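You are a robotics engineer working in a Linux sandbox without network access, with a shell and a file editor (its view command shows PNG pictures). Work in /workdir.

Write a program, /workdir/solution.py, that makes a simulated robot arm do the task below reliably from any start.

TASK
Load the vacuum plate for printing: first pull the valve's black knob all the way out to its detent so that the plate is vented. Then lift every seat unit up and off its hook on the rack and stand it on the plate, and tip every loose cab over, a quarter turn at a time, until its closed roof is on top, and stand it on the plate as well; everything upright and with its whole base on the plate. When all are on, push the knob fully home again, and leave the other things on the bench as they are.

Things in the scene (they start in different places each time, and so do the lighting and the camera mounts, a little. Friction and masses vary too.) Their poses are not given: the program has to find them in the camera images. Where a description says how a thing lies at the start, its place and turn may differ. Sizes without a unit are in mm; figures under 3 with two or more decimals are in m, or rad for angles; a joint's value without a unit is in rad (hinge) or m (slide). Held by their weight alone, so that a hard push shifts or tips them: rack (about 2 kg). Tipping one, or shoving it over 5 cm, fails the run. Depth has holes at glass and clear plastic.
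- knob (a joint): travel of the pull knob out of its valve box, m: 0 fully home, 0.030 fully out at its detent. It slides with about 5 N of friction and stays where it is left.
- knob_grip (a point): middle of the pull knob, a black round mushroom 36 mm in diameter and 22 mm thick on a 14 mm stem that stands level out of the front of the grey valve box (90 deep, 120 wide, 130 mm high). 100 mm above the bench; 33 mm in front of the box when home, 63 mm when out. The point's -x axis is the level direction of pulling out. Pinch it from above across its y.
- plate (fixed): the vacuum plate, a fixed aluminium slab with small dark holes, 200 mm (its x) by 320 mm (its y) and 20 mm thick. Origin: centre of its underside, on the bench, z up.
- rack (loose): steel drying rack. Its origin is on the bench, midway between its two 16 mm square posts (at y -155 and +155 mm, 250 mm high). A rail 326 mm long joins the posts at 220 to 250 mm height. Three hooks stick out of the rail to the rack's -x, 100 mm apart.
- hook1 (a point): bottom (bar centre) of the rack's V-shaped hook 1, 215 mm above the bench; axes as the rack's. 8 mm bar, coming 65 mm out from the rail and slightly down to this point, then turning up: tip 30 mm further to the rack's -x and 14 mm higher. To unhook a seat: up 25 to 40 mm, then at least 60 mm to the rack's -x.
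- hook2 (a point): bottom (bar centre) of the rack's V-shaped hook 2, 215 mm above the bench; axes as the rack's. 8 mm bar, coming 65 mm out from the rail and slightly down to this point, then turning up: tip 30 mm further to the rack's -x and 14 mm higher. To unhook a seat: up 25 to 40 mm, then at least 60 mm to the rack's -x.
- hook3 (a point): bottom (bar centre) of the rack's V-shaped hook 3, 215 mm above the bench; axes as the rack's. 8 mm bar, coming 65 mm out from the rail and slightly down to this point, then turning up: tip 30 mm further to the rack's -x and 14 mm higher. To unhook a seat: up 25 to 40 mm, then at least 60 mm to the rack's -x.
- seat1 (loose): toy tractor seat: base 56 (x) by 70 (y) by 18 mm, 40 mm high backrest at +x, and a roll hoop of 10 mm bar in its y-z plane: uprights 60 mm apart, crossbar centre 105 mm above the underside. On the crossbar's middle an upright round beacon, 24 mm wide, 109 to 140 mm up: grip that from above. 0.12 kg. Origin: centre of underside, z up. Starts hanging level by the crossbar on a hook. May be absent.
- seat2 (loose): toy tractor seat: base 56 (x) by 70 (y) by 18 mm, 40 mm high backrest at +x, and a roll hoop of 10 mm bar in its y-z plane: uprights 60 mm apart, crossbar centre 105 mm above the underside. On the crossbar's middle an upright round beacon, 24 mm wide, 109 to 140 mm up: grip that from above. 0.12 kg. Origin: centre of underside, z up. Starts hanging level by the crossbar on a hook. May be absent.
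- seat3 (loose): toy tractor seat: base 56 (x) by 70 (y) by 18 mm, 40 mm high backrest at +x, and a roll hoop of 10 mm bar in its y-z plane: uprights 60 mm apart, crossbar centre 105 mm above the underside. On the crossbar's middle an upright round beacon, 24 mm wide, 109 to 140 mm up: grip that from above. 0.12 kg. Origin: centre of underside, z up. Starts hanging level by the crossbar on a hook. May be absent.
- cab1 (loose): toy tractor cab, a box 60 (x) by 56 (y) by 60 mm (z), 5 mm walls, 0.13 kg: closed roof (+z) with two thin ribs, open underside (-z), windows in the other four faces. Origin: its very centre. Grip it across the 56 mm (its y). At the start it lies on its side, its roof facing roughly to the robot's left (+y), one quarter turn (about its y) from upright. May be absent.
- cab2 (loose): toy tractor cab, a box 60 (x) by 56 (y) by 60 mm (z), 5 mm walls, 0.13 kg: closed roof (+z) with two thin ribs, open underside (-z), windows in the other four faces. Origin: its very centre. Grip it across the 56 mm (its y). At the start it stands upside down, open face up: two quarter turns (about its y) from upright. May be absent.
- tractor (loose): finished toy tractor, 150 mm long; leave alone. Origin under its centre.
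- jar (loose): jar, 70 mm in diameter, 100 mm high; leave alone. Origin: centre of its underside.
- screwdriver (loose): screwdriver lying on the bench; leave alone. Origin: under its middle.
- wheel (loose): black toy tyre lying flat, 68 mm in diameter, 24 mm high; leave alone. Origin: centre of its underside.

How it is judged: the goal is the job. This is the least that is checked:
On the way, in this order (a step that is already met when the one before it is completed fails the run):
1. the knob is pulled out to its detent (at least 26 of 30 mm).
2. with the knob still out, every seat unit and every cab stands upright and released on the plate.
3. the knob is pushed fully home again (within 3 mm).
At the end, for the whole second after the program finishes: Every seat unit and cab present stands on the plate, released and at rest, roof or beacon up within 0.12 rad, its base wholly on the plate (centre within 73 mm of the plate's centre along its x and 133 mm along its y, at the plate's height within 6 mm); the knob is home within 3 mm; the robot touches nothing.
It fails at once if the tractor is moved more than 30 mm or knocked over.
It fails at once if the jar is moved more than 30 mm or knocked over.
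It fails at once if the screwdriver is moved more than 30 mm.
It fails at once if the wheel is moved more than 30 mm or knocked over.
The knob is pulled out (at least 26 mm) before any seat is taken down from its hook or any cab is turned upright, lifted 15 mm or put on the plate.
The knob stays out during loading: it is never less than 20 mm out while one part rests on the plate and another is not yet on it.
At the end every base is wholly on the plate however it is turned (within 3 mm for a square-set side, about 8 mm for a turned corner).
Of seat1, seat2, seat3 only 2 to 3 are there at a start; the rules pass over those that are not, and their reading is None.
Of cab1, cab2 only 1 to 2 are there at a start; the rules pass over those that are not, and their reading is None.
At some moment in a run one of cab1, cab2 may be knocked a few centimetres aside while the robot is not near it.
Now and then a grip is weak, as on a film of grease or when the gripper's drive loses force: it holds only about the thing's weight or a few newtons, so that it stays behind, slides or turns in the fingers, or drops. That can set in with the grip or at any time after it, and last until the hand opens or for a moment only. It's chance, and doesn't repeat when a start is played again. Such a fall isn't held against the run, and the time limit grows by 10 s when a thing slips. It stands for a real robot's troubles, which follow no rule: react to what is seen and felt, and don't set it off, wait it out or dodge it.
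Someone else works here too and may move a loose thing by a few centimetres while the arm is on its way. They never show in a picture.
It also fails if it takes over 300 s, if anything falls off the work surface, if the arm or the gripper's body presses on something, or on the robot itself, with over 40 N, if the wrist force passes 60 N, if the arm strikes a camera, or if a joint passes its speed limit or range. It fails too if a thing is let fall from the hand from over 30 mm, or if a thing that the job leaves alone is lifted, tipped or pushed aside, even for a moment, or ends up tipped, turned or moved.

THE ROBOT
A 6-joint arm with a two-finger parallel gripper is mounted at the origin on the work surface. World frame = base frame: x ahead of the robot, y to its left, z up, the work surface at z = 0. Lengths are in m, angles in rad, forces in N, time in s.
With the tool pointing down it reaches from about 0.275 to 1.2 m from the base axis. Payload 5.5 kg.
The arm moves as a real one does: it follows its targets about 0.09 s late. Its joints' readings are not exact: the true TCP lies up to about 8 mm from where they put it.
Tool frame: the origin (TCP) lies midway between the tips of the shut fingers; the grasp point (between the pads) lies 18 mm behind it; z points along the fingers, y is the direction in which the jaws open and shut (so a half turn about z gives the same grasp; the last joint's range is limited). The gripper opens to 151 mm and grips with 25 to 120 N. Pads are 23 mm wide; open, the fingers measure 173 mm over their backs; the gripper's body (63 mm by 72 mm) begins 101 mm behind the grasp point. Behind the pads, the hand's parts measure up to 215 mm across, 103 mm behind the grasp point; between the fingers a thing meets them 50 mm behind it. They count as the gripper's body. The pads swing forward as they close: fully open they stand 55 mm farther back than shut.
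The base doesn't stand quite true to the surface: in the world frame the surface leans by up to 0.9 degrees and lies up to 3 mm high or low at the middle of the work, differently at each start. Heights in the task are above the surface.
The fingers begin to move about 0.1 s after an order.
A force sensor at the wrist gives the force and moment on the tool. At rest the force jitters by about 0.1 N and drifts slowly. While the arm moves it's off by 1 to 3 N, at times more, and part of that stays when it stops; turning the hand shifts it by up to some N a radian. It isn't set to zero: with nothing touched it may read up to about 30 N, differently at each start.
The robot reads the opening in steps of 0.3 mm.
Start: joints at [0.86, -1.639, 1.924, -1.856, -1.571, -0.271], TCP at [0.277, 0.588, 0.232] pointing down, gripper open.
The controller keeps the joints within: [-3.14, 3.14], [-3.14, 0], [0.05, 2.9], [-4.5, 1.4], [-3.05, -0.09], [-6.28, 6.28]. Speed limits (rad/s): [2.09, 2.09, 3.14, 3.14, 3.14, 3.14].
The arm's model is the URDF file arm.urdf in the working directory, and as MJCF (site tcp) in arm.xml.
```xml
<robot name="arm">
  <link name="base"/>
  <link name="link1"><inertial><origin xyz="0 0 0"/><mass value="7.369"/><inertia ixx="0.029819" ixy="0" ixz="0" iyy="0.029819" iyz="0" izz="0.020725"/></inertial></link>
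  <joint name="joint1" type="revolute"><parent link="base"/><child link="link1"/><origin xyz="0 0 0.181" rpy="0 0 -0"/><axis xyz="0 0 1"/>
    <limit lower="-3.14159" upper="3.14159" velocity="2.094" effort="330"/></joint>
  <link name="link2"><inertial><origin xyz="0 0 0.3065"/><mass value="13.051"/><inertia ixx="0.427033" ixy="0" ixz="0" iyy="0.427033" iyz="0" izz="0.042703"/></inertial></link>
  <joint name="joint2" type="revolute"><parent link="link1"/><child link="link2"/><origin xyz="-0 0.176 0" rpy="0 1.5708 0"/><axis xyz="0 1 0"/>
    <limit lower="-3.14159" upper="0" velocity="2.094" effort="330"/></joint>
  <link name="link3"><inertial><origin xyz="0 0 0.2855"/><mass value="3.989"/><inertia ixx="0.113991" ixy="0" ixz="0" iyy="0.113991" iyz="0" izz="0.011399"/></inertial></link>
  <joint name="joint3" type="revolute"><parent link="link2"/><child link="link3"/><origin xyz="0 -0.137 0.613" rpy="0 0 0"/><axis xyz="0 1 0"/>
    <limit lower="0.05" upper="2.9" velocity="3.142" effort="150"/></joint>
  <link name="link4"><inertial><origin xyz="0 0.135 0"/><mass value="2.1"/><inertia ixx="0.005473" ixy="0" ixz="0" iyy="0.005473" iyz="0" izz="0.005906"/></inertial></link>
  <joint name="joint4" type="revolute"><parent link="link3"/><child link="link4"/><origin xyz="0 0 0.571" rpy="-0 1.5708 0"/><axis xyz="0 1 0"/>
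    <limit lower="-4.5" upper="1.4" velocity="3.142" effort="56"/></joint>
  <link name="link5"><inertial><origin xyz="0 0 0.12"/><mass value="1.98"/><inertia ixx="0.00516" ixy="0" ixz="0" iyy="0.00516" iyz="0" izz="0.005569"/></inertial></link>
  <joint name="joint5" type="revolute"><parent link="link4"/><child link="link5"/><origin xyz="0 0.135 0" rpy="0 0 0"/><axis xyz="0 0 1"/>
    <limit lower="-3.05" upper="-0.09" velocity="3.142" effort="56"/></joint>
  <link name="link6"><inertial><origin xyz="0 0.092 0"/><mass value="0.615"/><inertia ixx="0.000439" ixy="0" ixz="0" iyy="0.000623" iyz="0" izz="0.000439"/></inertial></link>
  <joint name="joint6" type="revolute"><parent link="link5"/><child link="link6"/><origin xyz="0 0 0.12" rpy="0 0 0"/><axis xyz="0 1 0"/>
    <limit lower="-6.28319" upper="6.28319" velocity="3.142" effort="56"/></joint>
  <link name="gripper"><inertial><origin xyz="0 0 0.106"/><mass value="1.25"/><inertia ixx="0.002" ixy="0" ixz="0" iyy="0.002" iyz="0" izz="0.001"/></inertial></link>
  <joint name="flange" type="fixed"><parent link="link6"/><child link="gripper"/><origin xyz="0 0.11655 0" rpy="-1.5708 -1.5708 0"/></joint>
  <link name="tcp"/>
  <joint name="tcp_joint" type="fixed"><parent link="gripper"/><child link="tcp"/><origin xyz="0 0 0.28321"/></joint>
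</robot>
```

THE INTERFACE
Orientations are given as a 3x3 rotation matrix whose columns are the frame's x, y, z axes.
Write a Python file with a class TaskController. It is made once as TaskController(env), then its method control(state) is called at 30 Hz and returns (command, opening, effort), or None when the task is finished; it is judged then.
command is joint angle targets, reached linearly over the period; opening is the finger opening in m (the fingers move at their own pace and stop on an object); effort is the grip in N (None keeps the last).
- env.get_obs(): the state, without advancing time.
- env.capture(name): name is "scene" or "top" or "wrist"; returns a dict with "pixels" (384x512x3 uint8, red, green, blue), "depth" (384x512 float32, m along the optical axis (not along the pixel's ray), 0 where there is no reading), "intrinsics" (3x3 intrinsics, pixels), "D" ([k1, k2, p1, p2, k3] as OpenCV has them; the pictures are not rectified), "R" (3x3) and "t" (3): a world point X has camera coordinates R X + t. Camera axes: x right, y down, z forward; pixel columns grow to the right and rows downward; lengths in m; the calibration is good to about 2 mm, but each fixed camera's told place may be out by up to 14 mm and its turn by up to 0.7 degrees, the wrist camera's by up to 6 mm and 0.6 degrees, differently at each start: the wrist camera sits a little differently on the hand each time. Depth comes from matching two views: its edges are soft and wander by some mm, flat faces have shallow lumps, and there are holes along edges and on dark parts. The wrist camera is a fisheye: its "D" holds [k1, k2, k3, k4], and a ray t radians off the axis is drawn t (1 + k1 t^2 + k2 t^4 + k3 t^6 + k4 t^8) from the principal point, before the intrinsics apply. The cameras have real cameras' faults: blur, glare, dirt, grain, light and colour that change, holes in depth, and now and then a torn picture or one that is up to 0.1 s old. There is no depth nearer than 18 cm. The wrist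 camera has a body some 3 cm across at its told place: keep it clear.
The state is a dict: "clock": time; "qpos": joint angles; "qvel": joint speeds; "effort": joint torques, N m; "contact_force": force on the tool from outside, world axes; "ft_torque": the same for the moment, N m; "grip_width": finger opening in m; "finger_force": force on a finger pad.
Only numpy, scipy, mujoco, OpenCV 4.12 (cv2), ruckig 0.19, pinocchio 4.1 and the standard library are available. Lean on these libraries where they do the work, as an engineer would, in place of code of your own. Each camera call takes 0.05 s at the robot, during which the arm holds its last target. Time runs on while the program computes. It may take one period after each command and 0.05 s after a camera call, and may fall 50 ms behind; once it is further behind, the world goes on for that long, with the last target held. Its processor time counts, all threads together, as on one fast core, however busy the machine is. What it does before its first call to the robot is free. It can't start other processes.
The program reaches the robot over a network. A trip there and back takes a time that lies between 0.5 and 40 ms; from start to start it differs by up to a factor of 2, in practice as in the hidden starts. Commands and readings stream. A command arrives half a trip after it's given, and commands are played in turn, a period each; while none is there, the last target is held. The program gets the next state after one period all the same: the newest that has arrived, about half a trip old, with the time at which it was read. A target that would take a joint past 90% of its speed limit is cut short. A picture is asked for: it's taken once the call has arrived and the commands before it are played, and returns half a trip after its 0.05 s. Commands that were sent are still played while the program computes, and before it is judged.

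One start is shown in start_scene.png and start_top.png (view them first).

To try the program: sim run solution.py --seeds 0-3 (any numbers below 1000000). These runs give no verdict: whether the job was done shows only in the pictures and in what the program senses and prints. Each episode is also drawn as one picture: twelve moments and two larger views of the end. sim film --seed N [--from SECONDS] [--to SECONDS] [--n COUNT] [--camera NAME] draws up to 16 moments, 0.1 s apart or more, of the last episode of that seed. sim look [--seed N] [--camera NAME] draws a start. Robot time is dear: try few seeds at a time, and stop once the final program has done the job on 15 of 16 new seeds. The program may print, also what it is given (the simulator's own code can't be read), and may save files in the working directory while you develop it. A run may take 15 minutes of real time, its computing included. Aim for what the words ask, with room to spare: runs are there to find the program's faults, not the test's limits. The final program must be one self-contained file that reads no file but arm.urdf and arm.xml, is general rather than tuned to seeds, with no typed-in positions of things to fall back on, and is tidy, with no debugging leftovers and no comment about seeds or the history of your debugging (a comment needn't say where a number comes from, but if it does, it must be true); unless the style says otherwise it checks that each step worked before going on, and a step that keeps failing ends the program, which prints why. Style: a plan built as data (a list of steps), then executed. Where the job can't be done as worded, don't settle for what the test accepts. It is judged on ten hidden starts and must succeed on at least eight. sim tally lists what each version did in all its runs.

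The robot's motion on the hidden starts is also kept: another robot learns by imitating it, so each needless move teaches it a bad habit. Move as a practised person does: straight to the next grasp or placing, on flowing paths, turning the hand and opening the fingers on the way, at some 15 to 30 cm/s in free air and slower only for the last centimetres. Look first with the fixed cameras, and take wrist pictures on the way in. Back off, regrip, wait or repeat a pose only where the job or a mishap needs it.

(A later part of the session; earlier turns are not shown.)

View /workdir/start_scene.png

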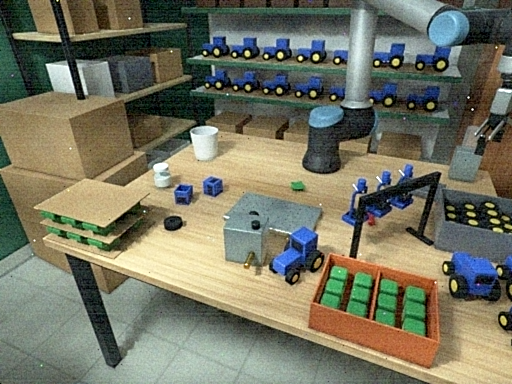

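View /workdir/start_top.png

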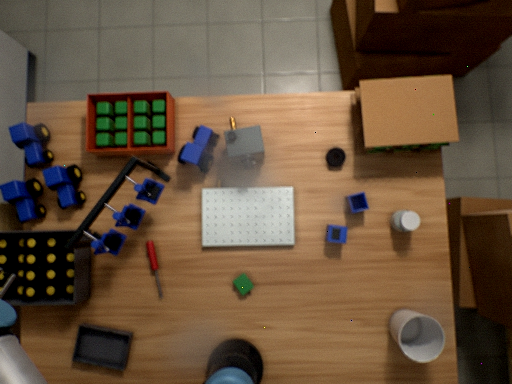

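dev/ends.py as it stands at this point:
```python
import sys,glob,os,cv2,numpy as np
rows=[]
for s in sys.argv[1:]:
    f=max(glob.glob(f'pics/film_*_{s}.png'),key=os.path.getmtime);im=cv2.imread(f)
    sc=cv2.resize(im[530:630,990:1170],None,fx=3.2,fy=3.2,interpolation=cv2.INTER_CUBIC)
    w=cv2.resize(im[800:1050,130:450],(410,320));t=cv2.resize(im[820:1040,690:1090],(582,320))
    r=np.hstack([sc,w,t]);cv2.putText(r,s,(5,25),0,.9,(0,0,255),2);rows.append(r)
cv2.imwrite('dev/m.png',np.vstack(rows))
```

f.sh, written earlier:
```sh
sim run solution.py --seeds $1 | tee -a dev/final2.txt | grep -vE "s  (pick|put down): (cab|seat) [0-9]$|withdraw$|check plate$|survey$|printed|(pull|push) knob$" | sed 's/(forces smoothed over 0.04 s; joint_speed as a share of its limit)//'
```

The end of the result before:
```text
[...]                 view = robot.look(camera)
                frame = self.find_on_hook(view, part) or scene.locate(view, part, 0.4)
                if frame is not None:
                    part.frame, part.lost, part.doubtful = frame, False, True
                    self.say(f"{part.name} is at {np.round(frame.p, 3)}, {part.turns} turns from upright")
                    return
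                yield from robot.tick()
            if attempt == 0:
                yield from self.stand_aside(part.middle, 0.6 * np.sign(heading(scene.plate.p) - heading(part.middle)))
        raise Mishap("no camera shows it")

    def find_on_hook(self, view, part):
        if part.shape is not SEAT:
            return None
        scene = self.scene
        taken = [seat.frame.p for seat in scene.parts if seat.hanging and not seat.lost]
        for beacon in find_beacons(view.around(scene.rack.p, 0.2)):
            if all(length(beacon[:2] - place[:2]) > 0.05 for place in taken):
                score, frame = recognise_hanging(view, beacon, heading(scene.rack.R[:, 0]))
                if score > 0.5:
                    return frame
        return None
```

```bash
cd /workdir; sh dev/f.sh 404-407; python3 dev/ends.py 404 405 406 407
```

View /workdir/dev/m.png

```text
seed 404: ran (59.14 s, 0.15 s of it while the program computed)
  peaks : {'wrist_N': 30.38, 'joint_speed': 0.77}; upsets: ['cab1 was moved 27 mm at 8.0 s']
       0.0 s  found cab 1 (1 turns), cab 2 (2 turns), seat 1 (0 turns), seat 2 (0 turns), seat 3 (0 turns)
       6.8 s  knob moved 29.9 mm, end stop felt, seen 29.4 mm out
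       9.0 s  pick: cab 1: there is no room for the hand round it
       9.4 s  find: cab 1
       9.8 s  cab 1 is at [ 0.495 -0.386  0.03 ], 1 turns from upright
      45.8 s  put down: cab 1: the grip went weak
      45.8 s  find: cab 1
      46.2 s  cab 1 is at [ 0.5   -0.386  0.03 ], 1 turns from upright
      55.7 s  knob moved 30.3 mm, end stop felt, seen -0.1 mm out
      57.6 s  done
seed 405: ran (42.9 s, 0.23 s of it while the program computed)
  peaks : {'wrist_N': 19.99, 'joint_speed': 0.83}
       0.0 s  found cab 1 (2 turns), seat 1 (0 turns), seat 2 (0 turns)
       7.5 s  knob moved 30.3 mm, end stop felt, seen 30.1 mm out
      38.8 s  knob moved 30.2 mm, end stop felt, seen 0.1 mm out
      41.5 s  done
seed 406: ran (46.38 s)
  peaks : {'wrist_N': 22.96, 'joint_speed': 0.58}; upsets: ['cab2 knocked at 31.7 s']
       0.0 s  found cab 1 (2 turns), seat 1 (0 turns), seat 2 (0 turns), seat 3 (0 turns)
       7.0 s  knob moved 30.4 mm, end stop felt, seen 30.1 mm out
      42.6 s  knob moved 30.1 mm, end stop felt, seen 0.0 mm out
      45.0 s  done
seed 407: ran (50.16 s)
  peaks : {'wrist_N': 19.51, 'joint_speed': 0.54}; upsets: ['cab1 knocked at 29.2 s']
       0.0 s  found cab 1 (1 turns), seat 1 (0 turns), seat 2 (0 turns), seat 3 (0 turns)
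       7.0 s  knob moved 29.8 mm, end stop felt, seen 29.3 mm out
      26.8 s  put down: seat 2: the grip went weak
      26.8 s  find: seat 2
      27.2 s  seat 2 is at [0.446 0.226 0.119], 0 turns from upright
      46.2 s  knob moved 30.3 mm, end stop felt, seen -0.1 mm out
      48.7 s  done
seed 404 drawn, picture: /workdir/pics/film_126_404.png
seed 405 drawn, picture: /workdir/pics/film_126_405.png
seed 406 drawn, picture: /workdir/pics/film_126_406.png
seed 407 drawn, picture: /workdir/pics/film_126_407.png
4 run
```

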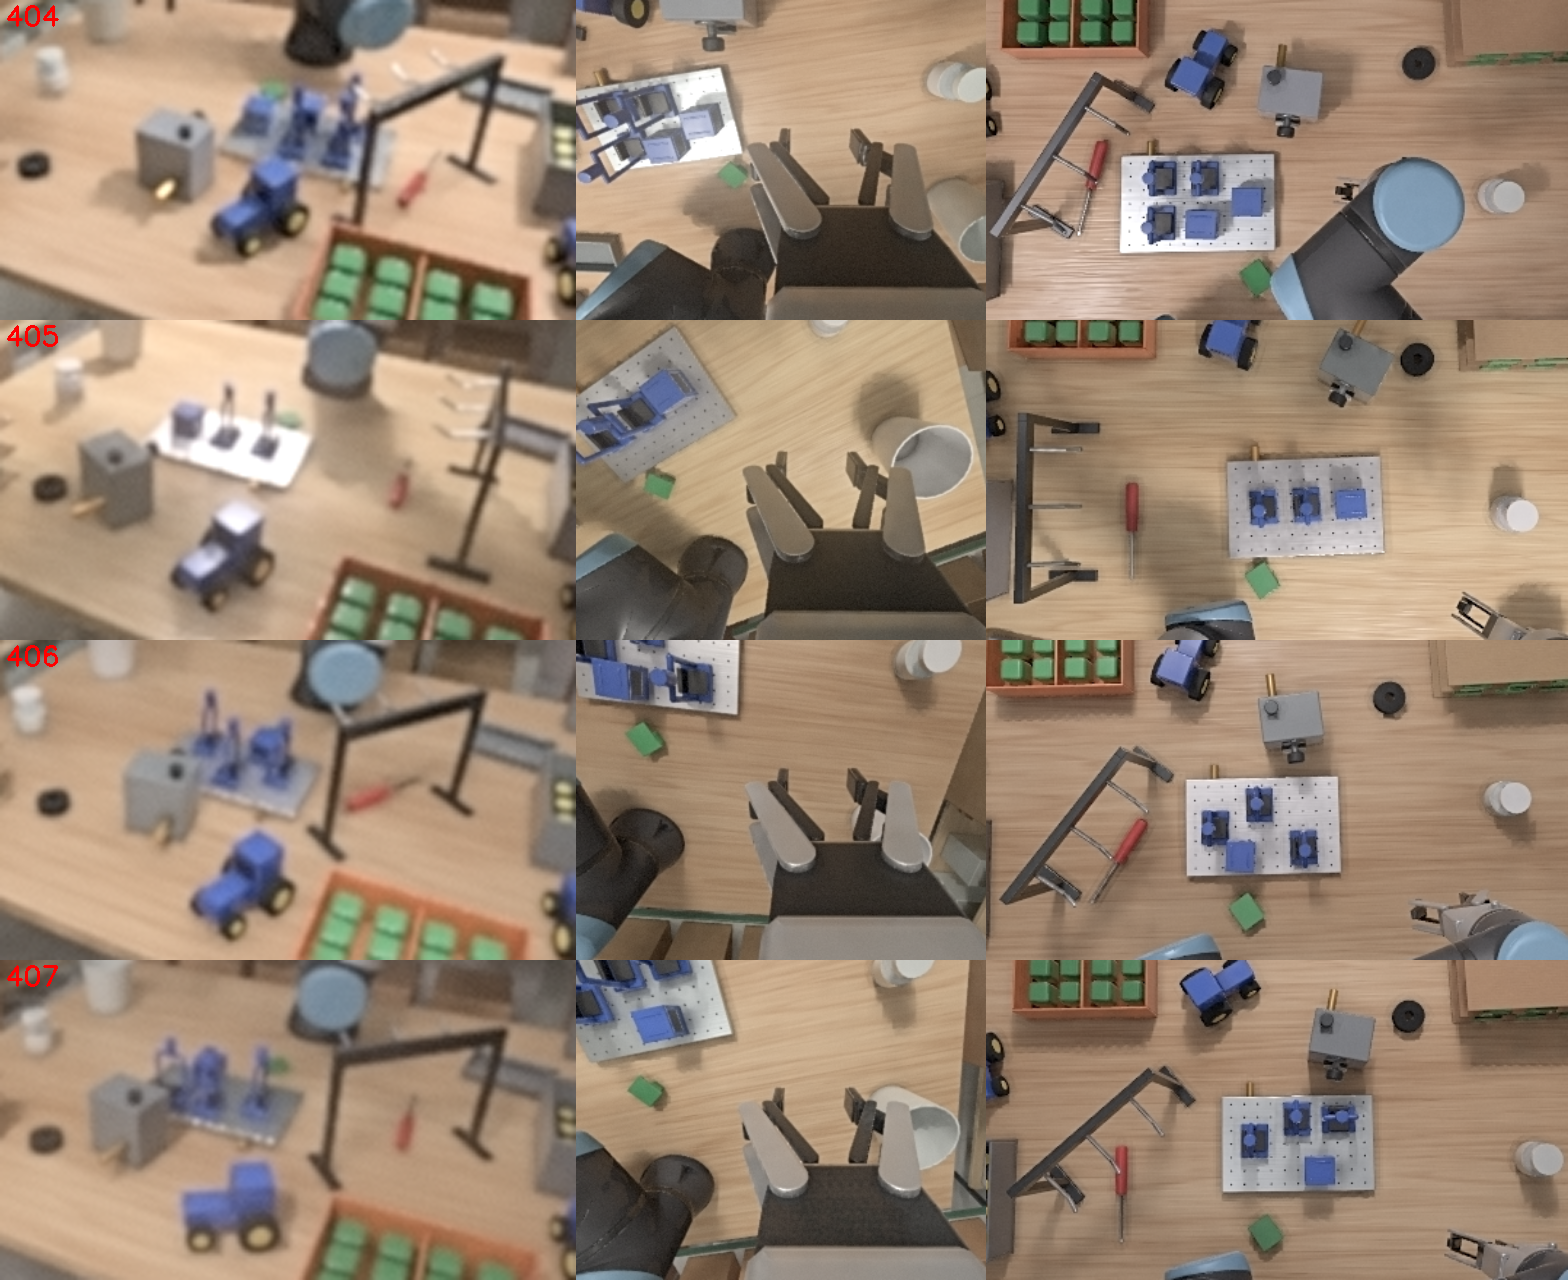

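```bash
cd /workdir; sh dev/f.sh 408-411; python3 dev/ends.py 408 409 410 411
```

View /workdir/dev/m.png

```text
seed 408: ran (52.98 s, 0.13 s of it while the program computed)
  peaks : {'wrist_N': 21.17, 'joint_speed': 0.69}; upsets: ['cab1 was moved 26 mm at 3.8 s', 'cab1 knocked at 36.8 s']
       0.0 s  found cab 1 (2 turns), cab 2 (1 turns), seat 1 (0 turns), seat 2 (0 turns), seat 3 (0 turns)
       7.3 s  knob moved 30.3 mm, end stop felt, seen 29.8 mm out
      49.3 s  knob moved 30.2 mm, end stop felt, seen 0.1 mm out
      51.5 s  done
seed 409: ran (53.01 s, 0.1 s of it while the program computed)
  peaks : {'wrist_N': 21.07, 'joint_speed': 0.52}
       0.0 s  found cab 1 (2 turns), cab 2 (1 turns), seat 1 (0 turns), seat 2 (0 turns), seat 3 (0 turns)
       6.8 s  knob moved 29.4 mm, end stop felt, seen 28.8 mm out
      49.0 s  knob moved 30.3 mm, end stop felt, seen 0.1 mm out
      51.5 s  done
seed 410: ran (43.27 s, 0.05 s of it while the program computed)
  peaks : {'wrist_N': 19.81, 'joint_speed': 0.52}; upsets: ['cab1 knocked at 39.7 s']
       0.0 s  found cab 1 (1 turns), seat 1 (0 turns), seat 2 (0 turns), seat 3 (0 turns)
       7.0 s  knob moved 29.3 mm, end stop felt, seen 28.7 mm out
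      39.2 s  knob moved 30.2 mm, end stop felt, seen -0.1 mm out
      41.8 s  done
seed 411: ran (56.79 s, 0.06 s of it while the program computed)
  peaks : {'wrist_N': 19.09, 'joint_speed': 0.6}; upsets: ['cab1 was moved 29 mm at 8.9 s', 'cab1 knocked at 17.0 s']
       0.0 s  found cab 1 (1 turns), cab 2 (2 turns), seat 1 (0 turns), seat 2 (0 turns)
       6.9 s  knob moved 29.8 mm, end stop felt, seen 29.5 mm out
      36.5 s  put down: seat 1: it slipped out of the fingers
      36.7 s  find: seat 1
      37.1 s  seat 1 is at [0.61  0.255 0.119], 0 turns from upright
      53.3 s  knob moved 30.3 mm, end stop felt, seen 0.2 mm out
      55.3 s  done
seed 408 drawn, picture: /workdir/pics/film_130_408.png
seed 409 drawn, picture: /workdir/pics/film_130_409.png
seed 410 drawn, picture: /workdir/pics/film_130_410.png
seed 411 drawn, picture: /workdir/pics/film_130_411.png
4 run
```

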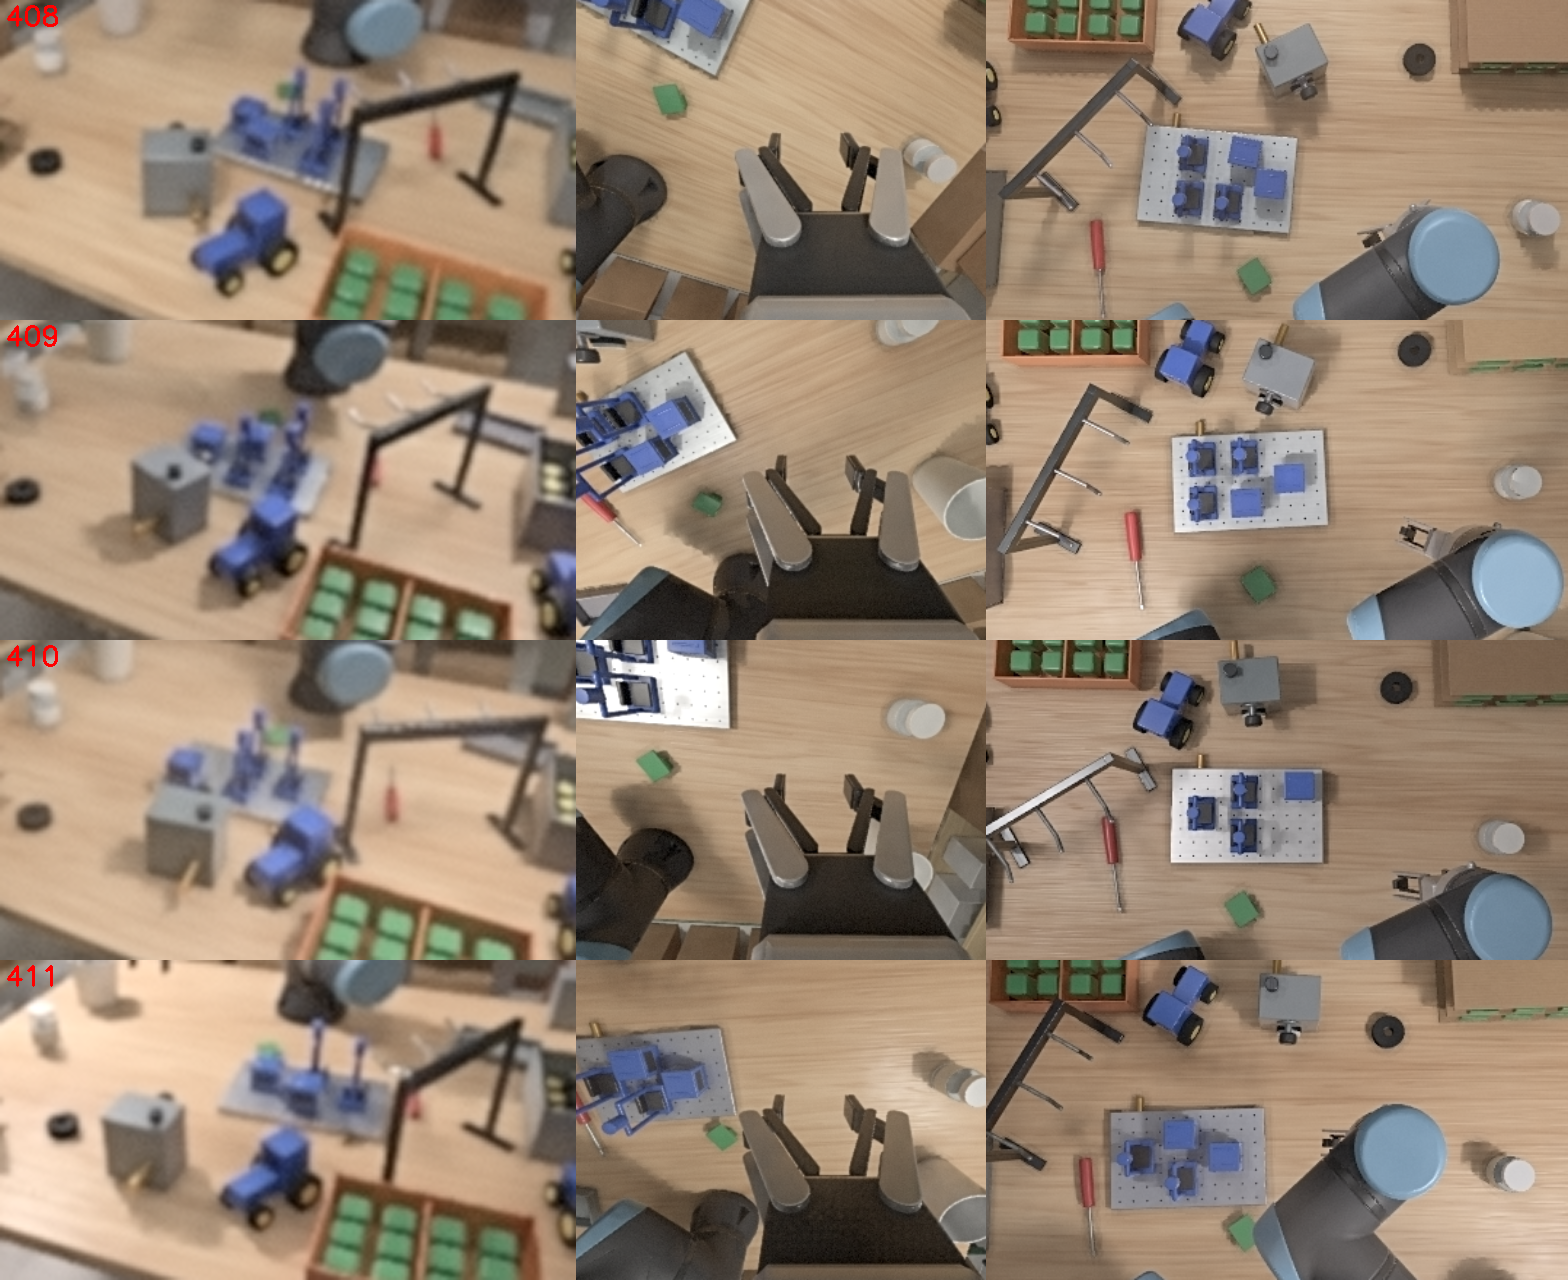

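```bash
cd /workdir; sh dev/f.sh 412-415; python3 dev/ends.py 412 413 414 415
```

View /workdir/dev/m.png

```bash
cd /workdir; sim tally | tail -40; md5sum solution.py
```

```text
seed 412: ran (39.8 s, 0.25 s of it while the program computed)
  peaks : {'wrist_N': 17.43, 'joint_speed': 0.56}; upsets: ['cab2 knocked at 19.7 s']
       0.0 s  found cab 1 (2 turns), seat 1 (0 turns), seat 2 (0 turns)
       6.7 s  knob moved 28.5 mm, end stop felt, seen 28.2 mm out
      36.6 s  knob moved 30.2 mm, end stop felt, seen 0.1 mm out
      38.4 s  done
seed 413: ran (47.52 s, 0.12 s of it while the program computed)
  peaks : {'wrist_N': 22.6, 'joint_speed': 0.61}; upsets: ['cab1 was moved 29 mm at 4.6 s']
       0.0 s  found cab 1 (2 turns), cab 2 (1 turns), seat 1 (0 turns), seat 2 (0 turns)
       7.1 s  knob moved 29.2 mm, end stop felt, seen 28.6 mm out
      43.8 s  knob moved 30.3 mm, end stop felt, seen -0.1 mm out
      46.1 s  done
seed 414: ran (57.34 s, 0.4 s of it while the program computed)
  peaks : {'wrist_N': 20.13, 'joint_speed': 0.57}; upsets: ['cab1 knocked at 42.0 s']
       0.0 s  found cab 1 (2 turns), cab 2 (1 turns), seat 1 (0 turns), seat 2 (0 turns), seat 3 (0 turns)
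       6.7 s  knob moved 28.4 mm, end stop felt, seen 27.7 mm out
      44.1 s  put down: seat 3: the grip went weak
      44.1 s  find: seat 3
      44.5 s  seat 3 is at [0.364 0.283 0.12 ], 0 turns from upright
      53.3 s  knob moved 30.3 mm, end stop felt, seen 0.1 mm out
      55.9 s  done
seed 415: ran (40.85 s, 0.22 s of it while the program computed)
  peaks : {'wrist_N': 18.71, 'joint_speed': 0.57}
       0.0 s  found cab 1 (2 turns), seat 1 (0 turns), seat 2 (0 turns)
       6.9 s  knob moved 29.5 mm, end stop felt, seen 29.0 mm out
      37.1 s  knob moved 30.3 mm, end stop felt, seen 0.2 mm out
      39.4 s  done
seed 412 drawn, picture: /workdir/pics/film_134_412.png
seed 413 drawn, picture: /workdir/pics/film_134_413.png
seed 414 drawn, picture: /workdir/pics/film_134_414.png
seed 415 drawn, picture: /workdir/pics/film_134_415.png
4 run
```

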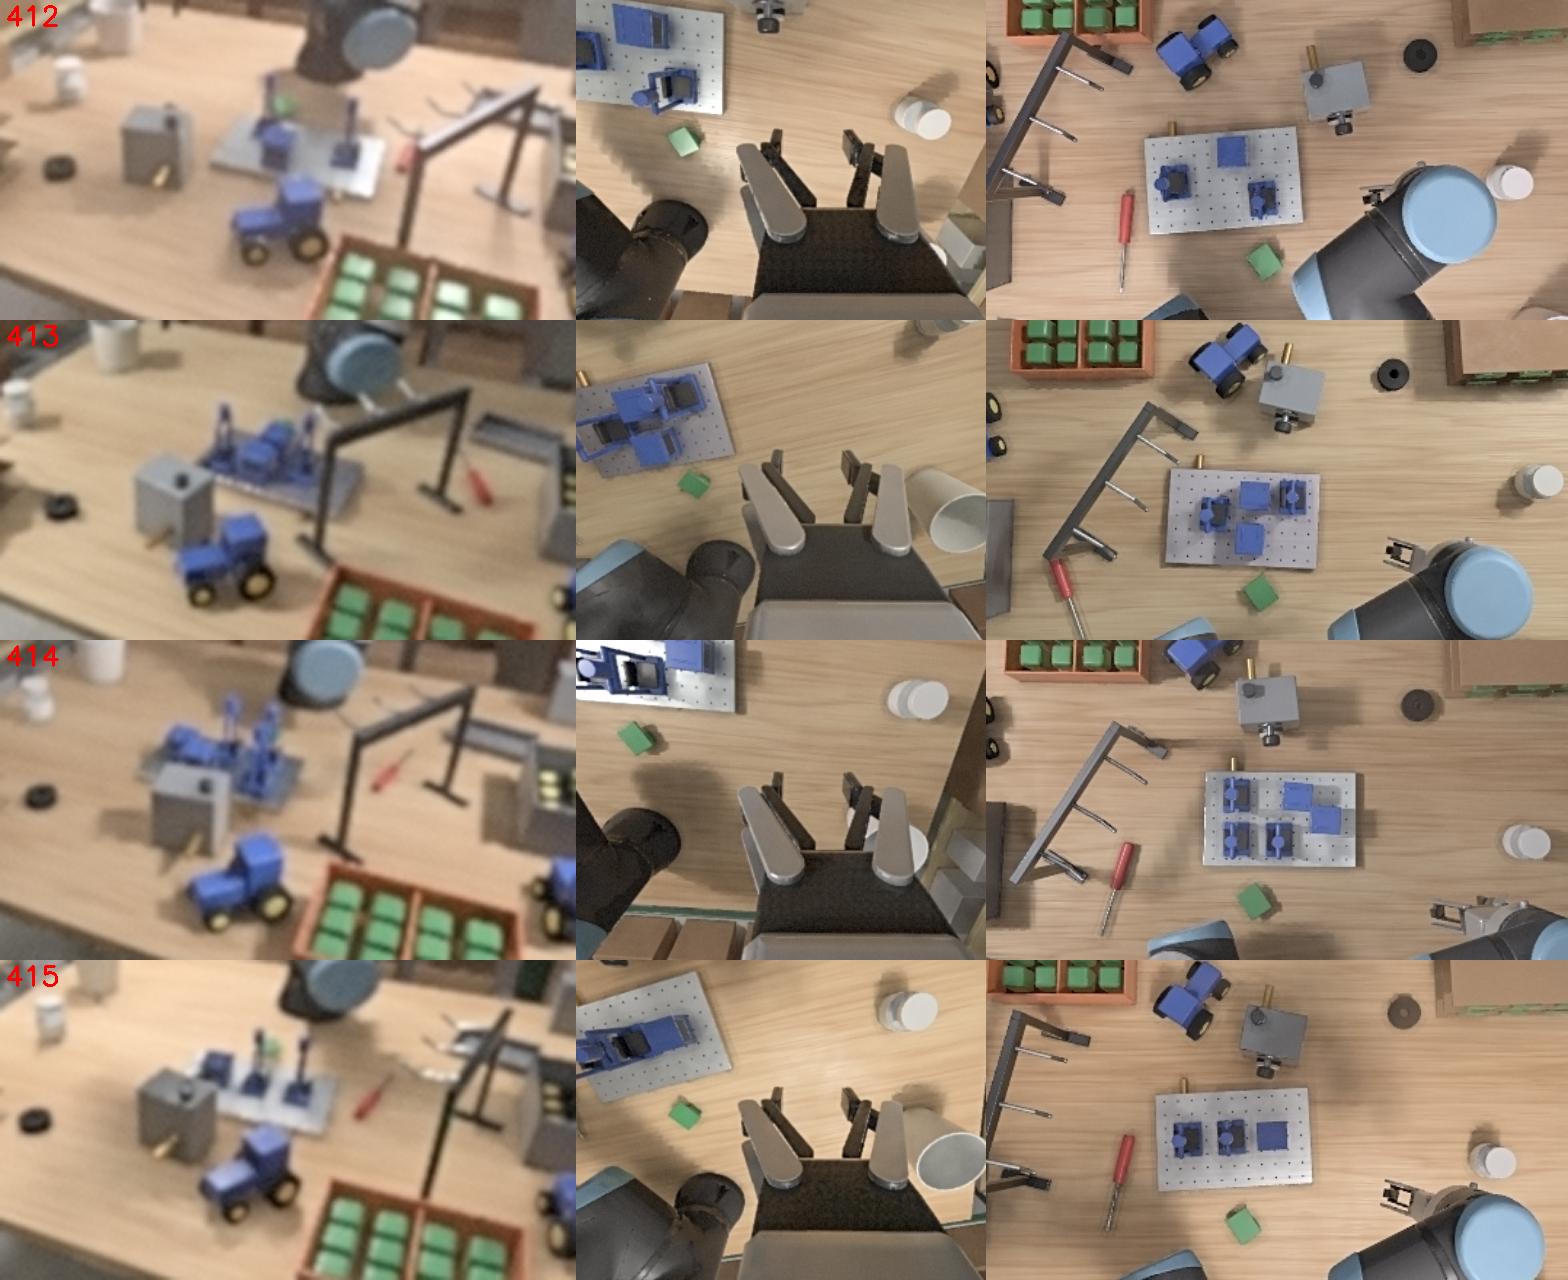

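```text
versions 1-12: 78 runs
version 13, dev/try_drop.py: 2 runs, on seeds 14,16; peak wrist force 43 N, highest fall 76 mm, largest shift of a thing to be left alone 0 mm
version 14, solution.py: 4 runs, on seeds 100-103; peak wrist force 20 N, highest fall 0 mm, largest shift of a thing to be left alone 0 mm
version 15, dev/try.py: 1 runs, on seeds 101; peak wrist force 18 N, highest fall 0 mm, largest shift of a thing to be left alone 0 mm
version 16, solution.py: 5 runs, on seeds 101,104-107; peak wrist force 23 N, highest fall 0 mm, largest shift of a thing to be left alone 0 mm
version 17, dev/try.py: 3 runs, on seeds 101,104,107; peak wrist force 20 N, highest fall 0 mm, largest shift of a thing to be left alone 0 mm
version 18, solution.py: 5 runs, on seeds 101,110-113; peak wrist force 21 N, highest fall 2 mm, largest shift of a thing to be left alone 0 mm
version 19, dev/try.py: 1 runs, on seeds 111; peak wrist force 22 N, highest fall 0 mm, largest shift of a thing to be left alone 0 mm
version 20, solution.py: 4 runs, on seeds 200-203; peak wrist force 23 N, highest fall 0 mm, largest shift of a thing to be left alone 0 mm
version 21, dev/try.py: 1 runs, on seeds 203; peak wrist force 20 N, highest fall 0 mm, largest shift of a thing to be left alone 0 mm
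version 22, solution.py: 11 runs, on seeds 203,300-309; peak wrist force 21 N, highest fall 8 mm, largest shift of a thing to be left alone 0 mm
version 23, dev/try.py: 2 runs, on seeds 306,309; peak wrist force 19 N, highest fall 0 mm, largest shift of a thing to be left alone 0 mm
version 24, solution.py as it stands: 17 runs, on seeds 306,400-415; peak wrist force 30 N, highest fall 0 mm, largest shift of a thing to be left alone 0 mm
044ac95e7f9de20b2ae81066d38113dd  solution.py
```

View /workdir/pics/film_126_404.png

```bash
cd /workdir; awk '/^seed 404: ran/,/^seed 405: ran/' dev/final2.txt; grep -nE "DBG|seed|open\(|pickle" solution.py; sim tally | head -5
```

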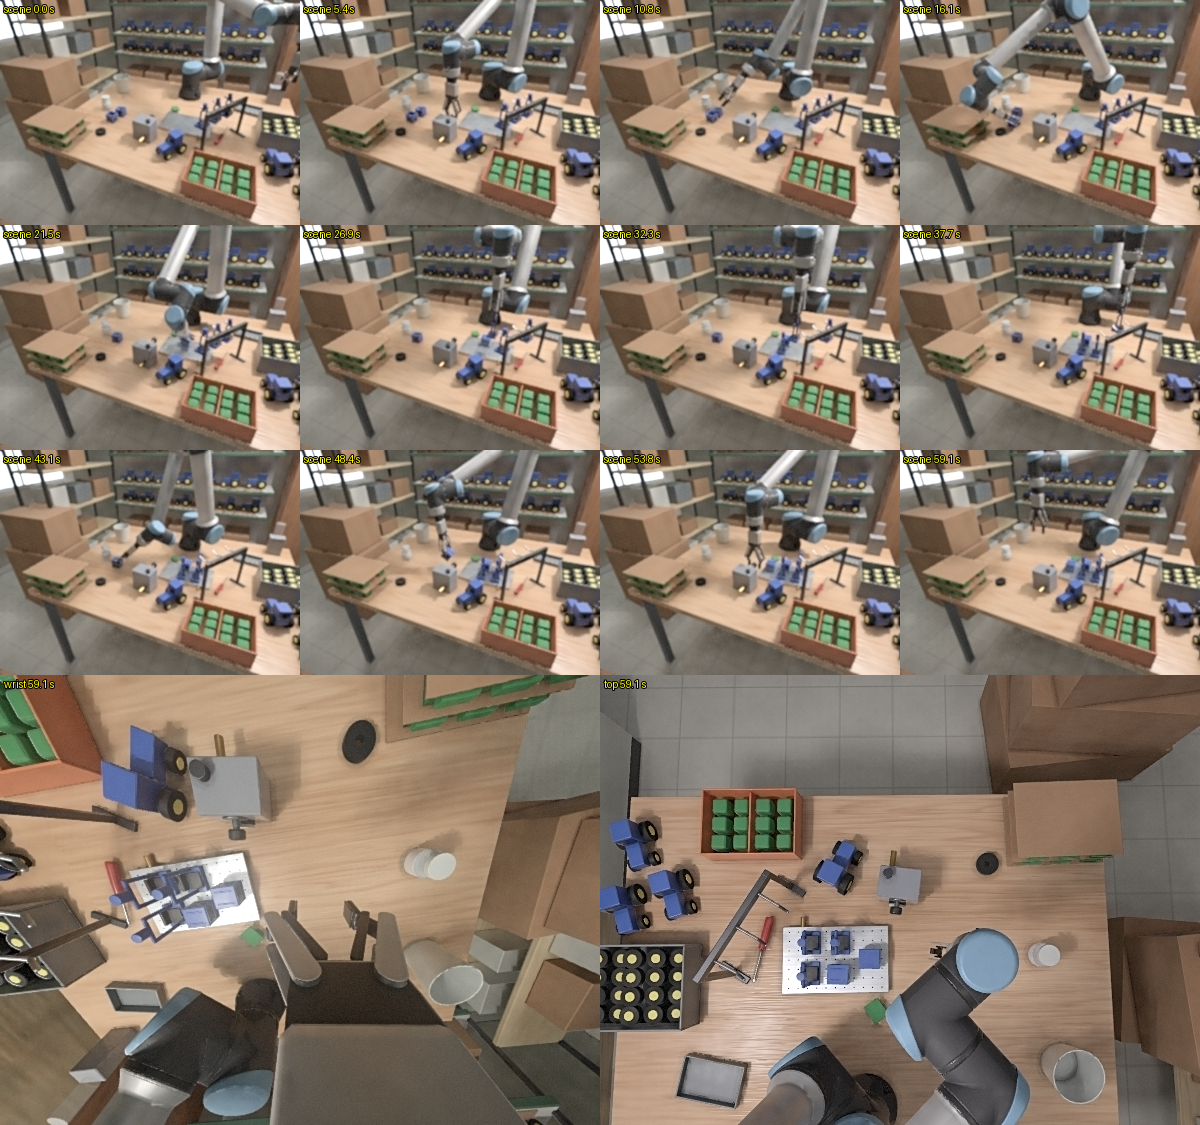

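```text
seed 404: ran (59.14 s, 0.15 s of it while the program computed)
  peaks (forces smoothed over 0.04 s; joint_speed as a share of its limit): {'wrist_N': 30.38, 'joint_speed': 0.77}; upsets: ['cab1 was moved 27 mm at 8.0 s']
  printed:
       0.0 s  survey
       0.0 s  found cab 1 (1 turns), cab 2 (2 turns), seat 1 (0 turns), seat 2 (0 turns), seat 3 (0 turns)
       0.0 s  pull knob
       6.8 s  knob moved 29.9 mm, end stop felt, seen 29.4 mm out
       6.8 s  pick: cab 1
       9.0 s  pick: cab 1: there is no room for the hand round it
       9.4 s  find: cab 1
       9.8 s  cab 1 is at [ 0.495 -0.386  0.03 ], 1 turns from upright
       9.8 s  pick: cab 2
      12.8 s  put down: cab 2
      15.6 s  pick: cab 2
      17.7 s  put down: cab 2
      22.1 s  pick: seat 2
      25.8 s  put down: seat 2
      28.5 s  pick: seat 1
      31.3 s  put down: seat 1
      33.9 s  pick: seat 3
      36.9 s  put down: seat 3
      39.5 s  pick: cab 1
      43.4 s  put down: cab 1
      45.8 s  put down: cab 1: the grip went weak
      45.8 s  find: cab 1
      46.2 s  cab 1 is at [ 0.5   -0.386  0.03 ], 1 turns from upright
      46.2 s  pick: cab 1
      46.8 s  put down: cab 1
      50.5 s  check plate
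      50.5 s  push knob
      55.7 s  knob moved 30.3 mm, end stop felt, seen -0.1 mm out
      55.7 s  withdraw
      57.6 s  done
seed 405: ran (42.9 s, 0.23 s of it while the program computed)
versions 1-12: 78 runs
version 13, dev/try_drop.py: 2 runs, on seeds 14,16; peak wrist force 43 N, highest fall 76 mm, largest shift of a thing to be left alone 0 mm
version 14, solution.py: 4 runs, on seeds 100-103; peak wrist force 20 N, highest fall 0 mm, largest shift of a thing to be left alone 0 mm
version 15, dev/try.py: 1 runs, on seeds 101; peak wrist force 18 N, highest fall 0 mm, largest shift of a thing to be left alone 0 mm
version 16, solution.py: 5 runs, on seeds 101,104-107; peak wrist force 23 N, highest fall 0 mm, largest shift of a thing to be left alone 0 mm
```

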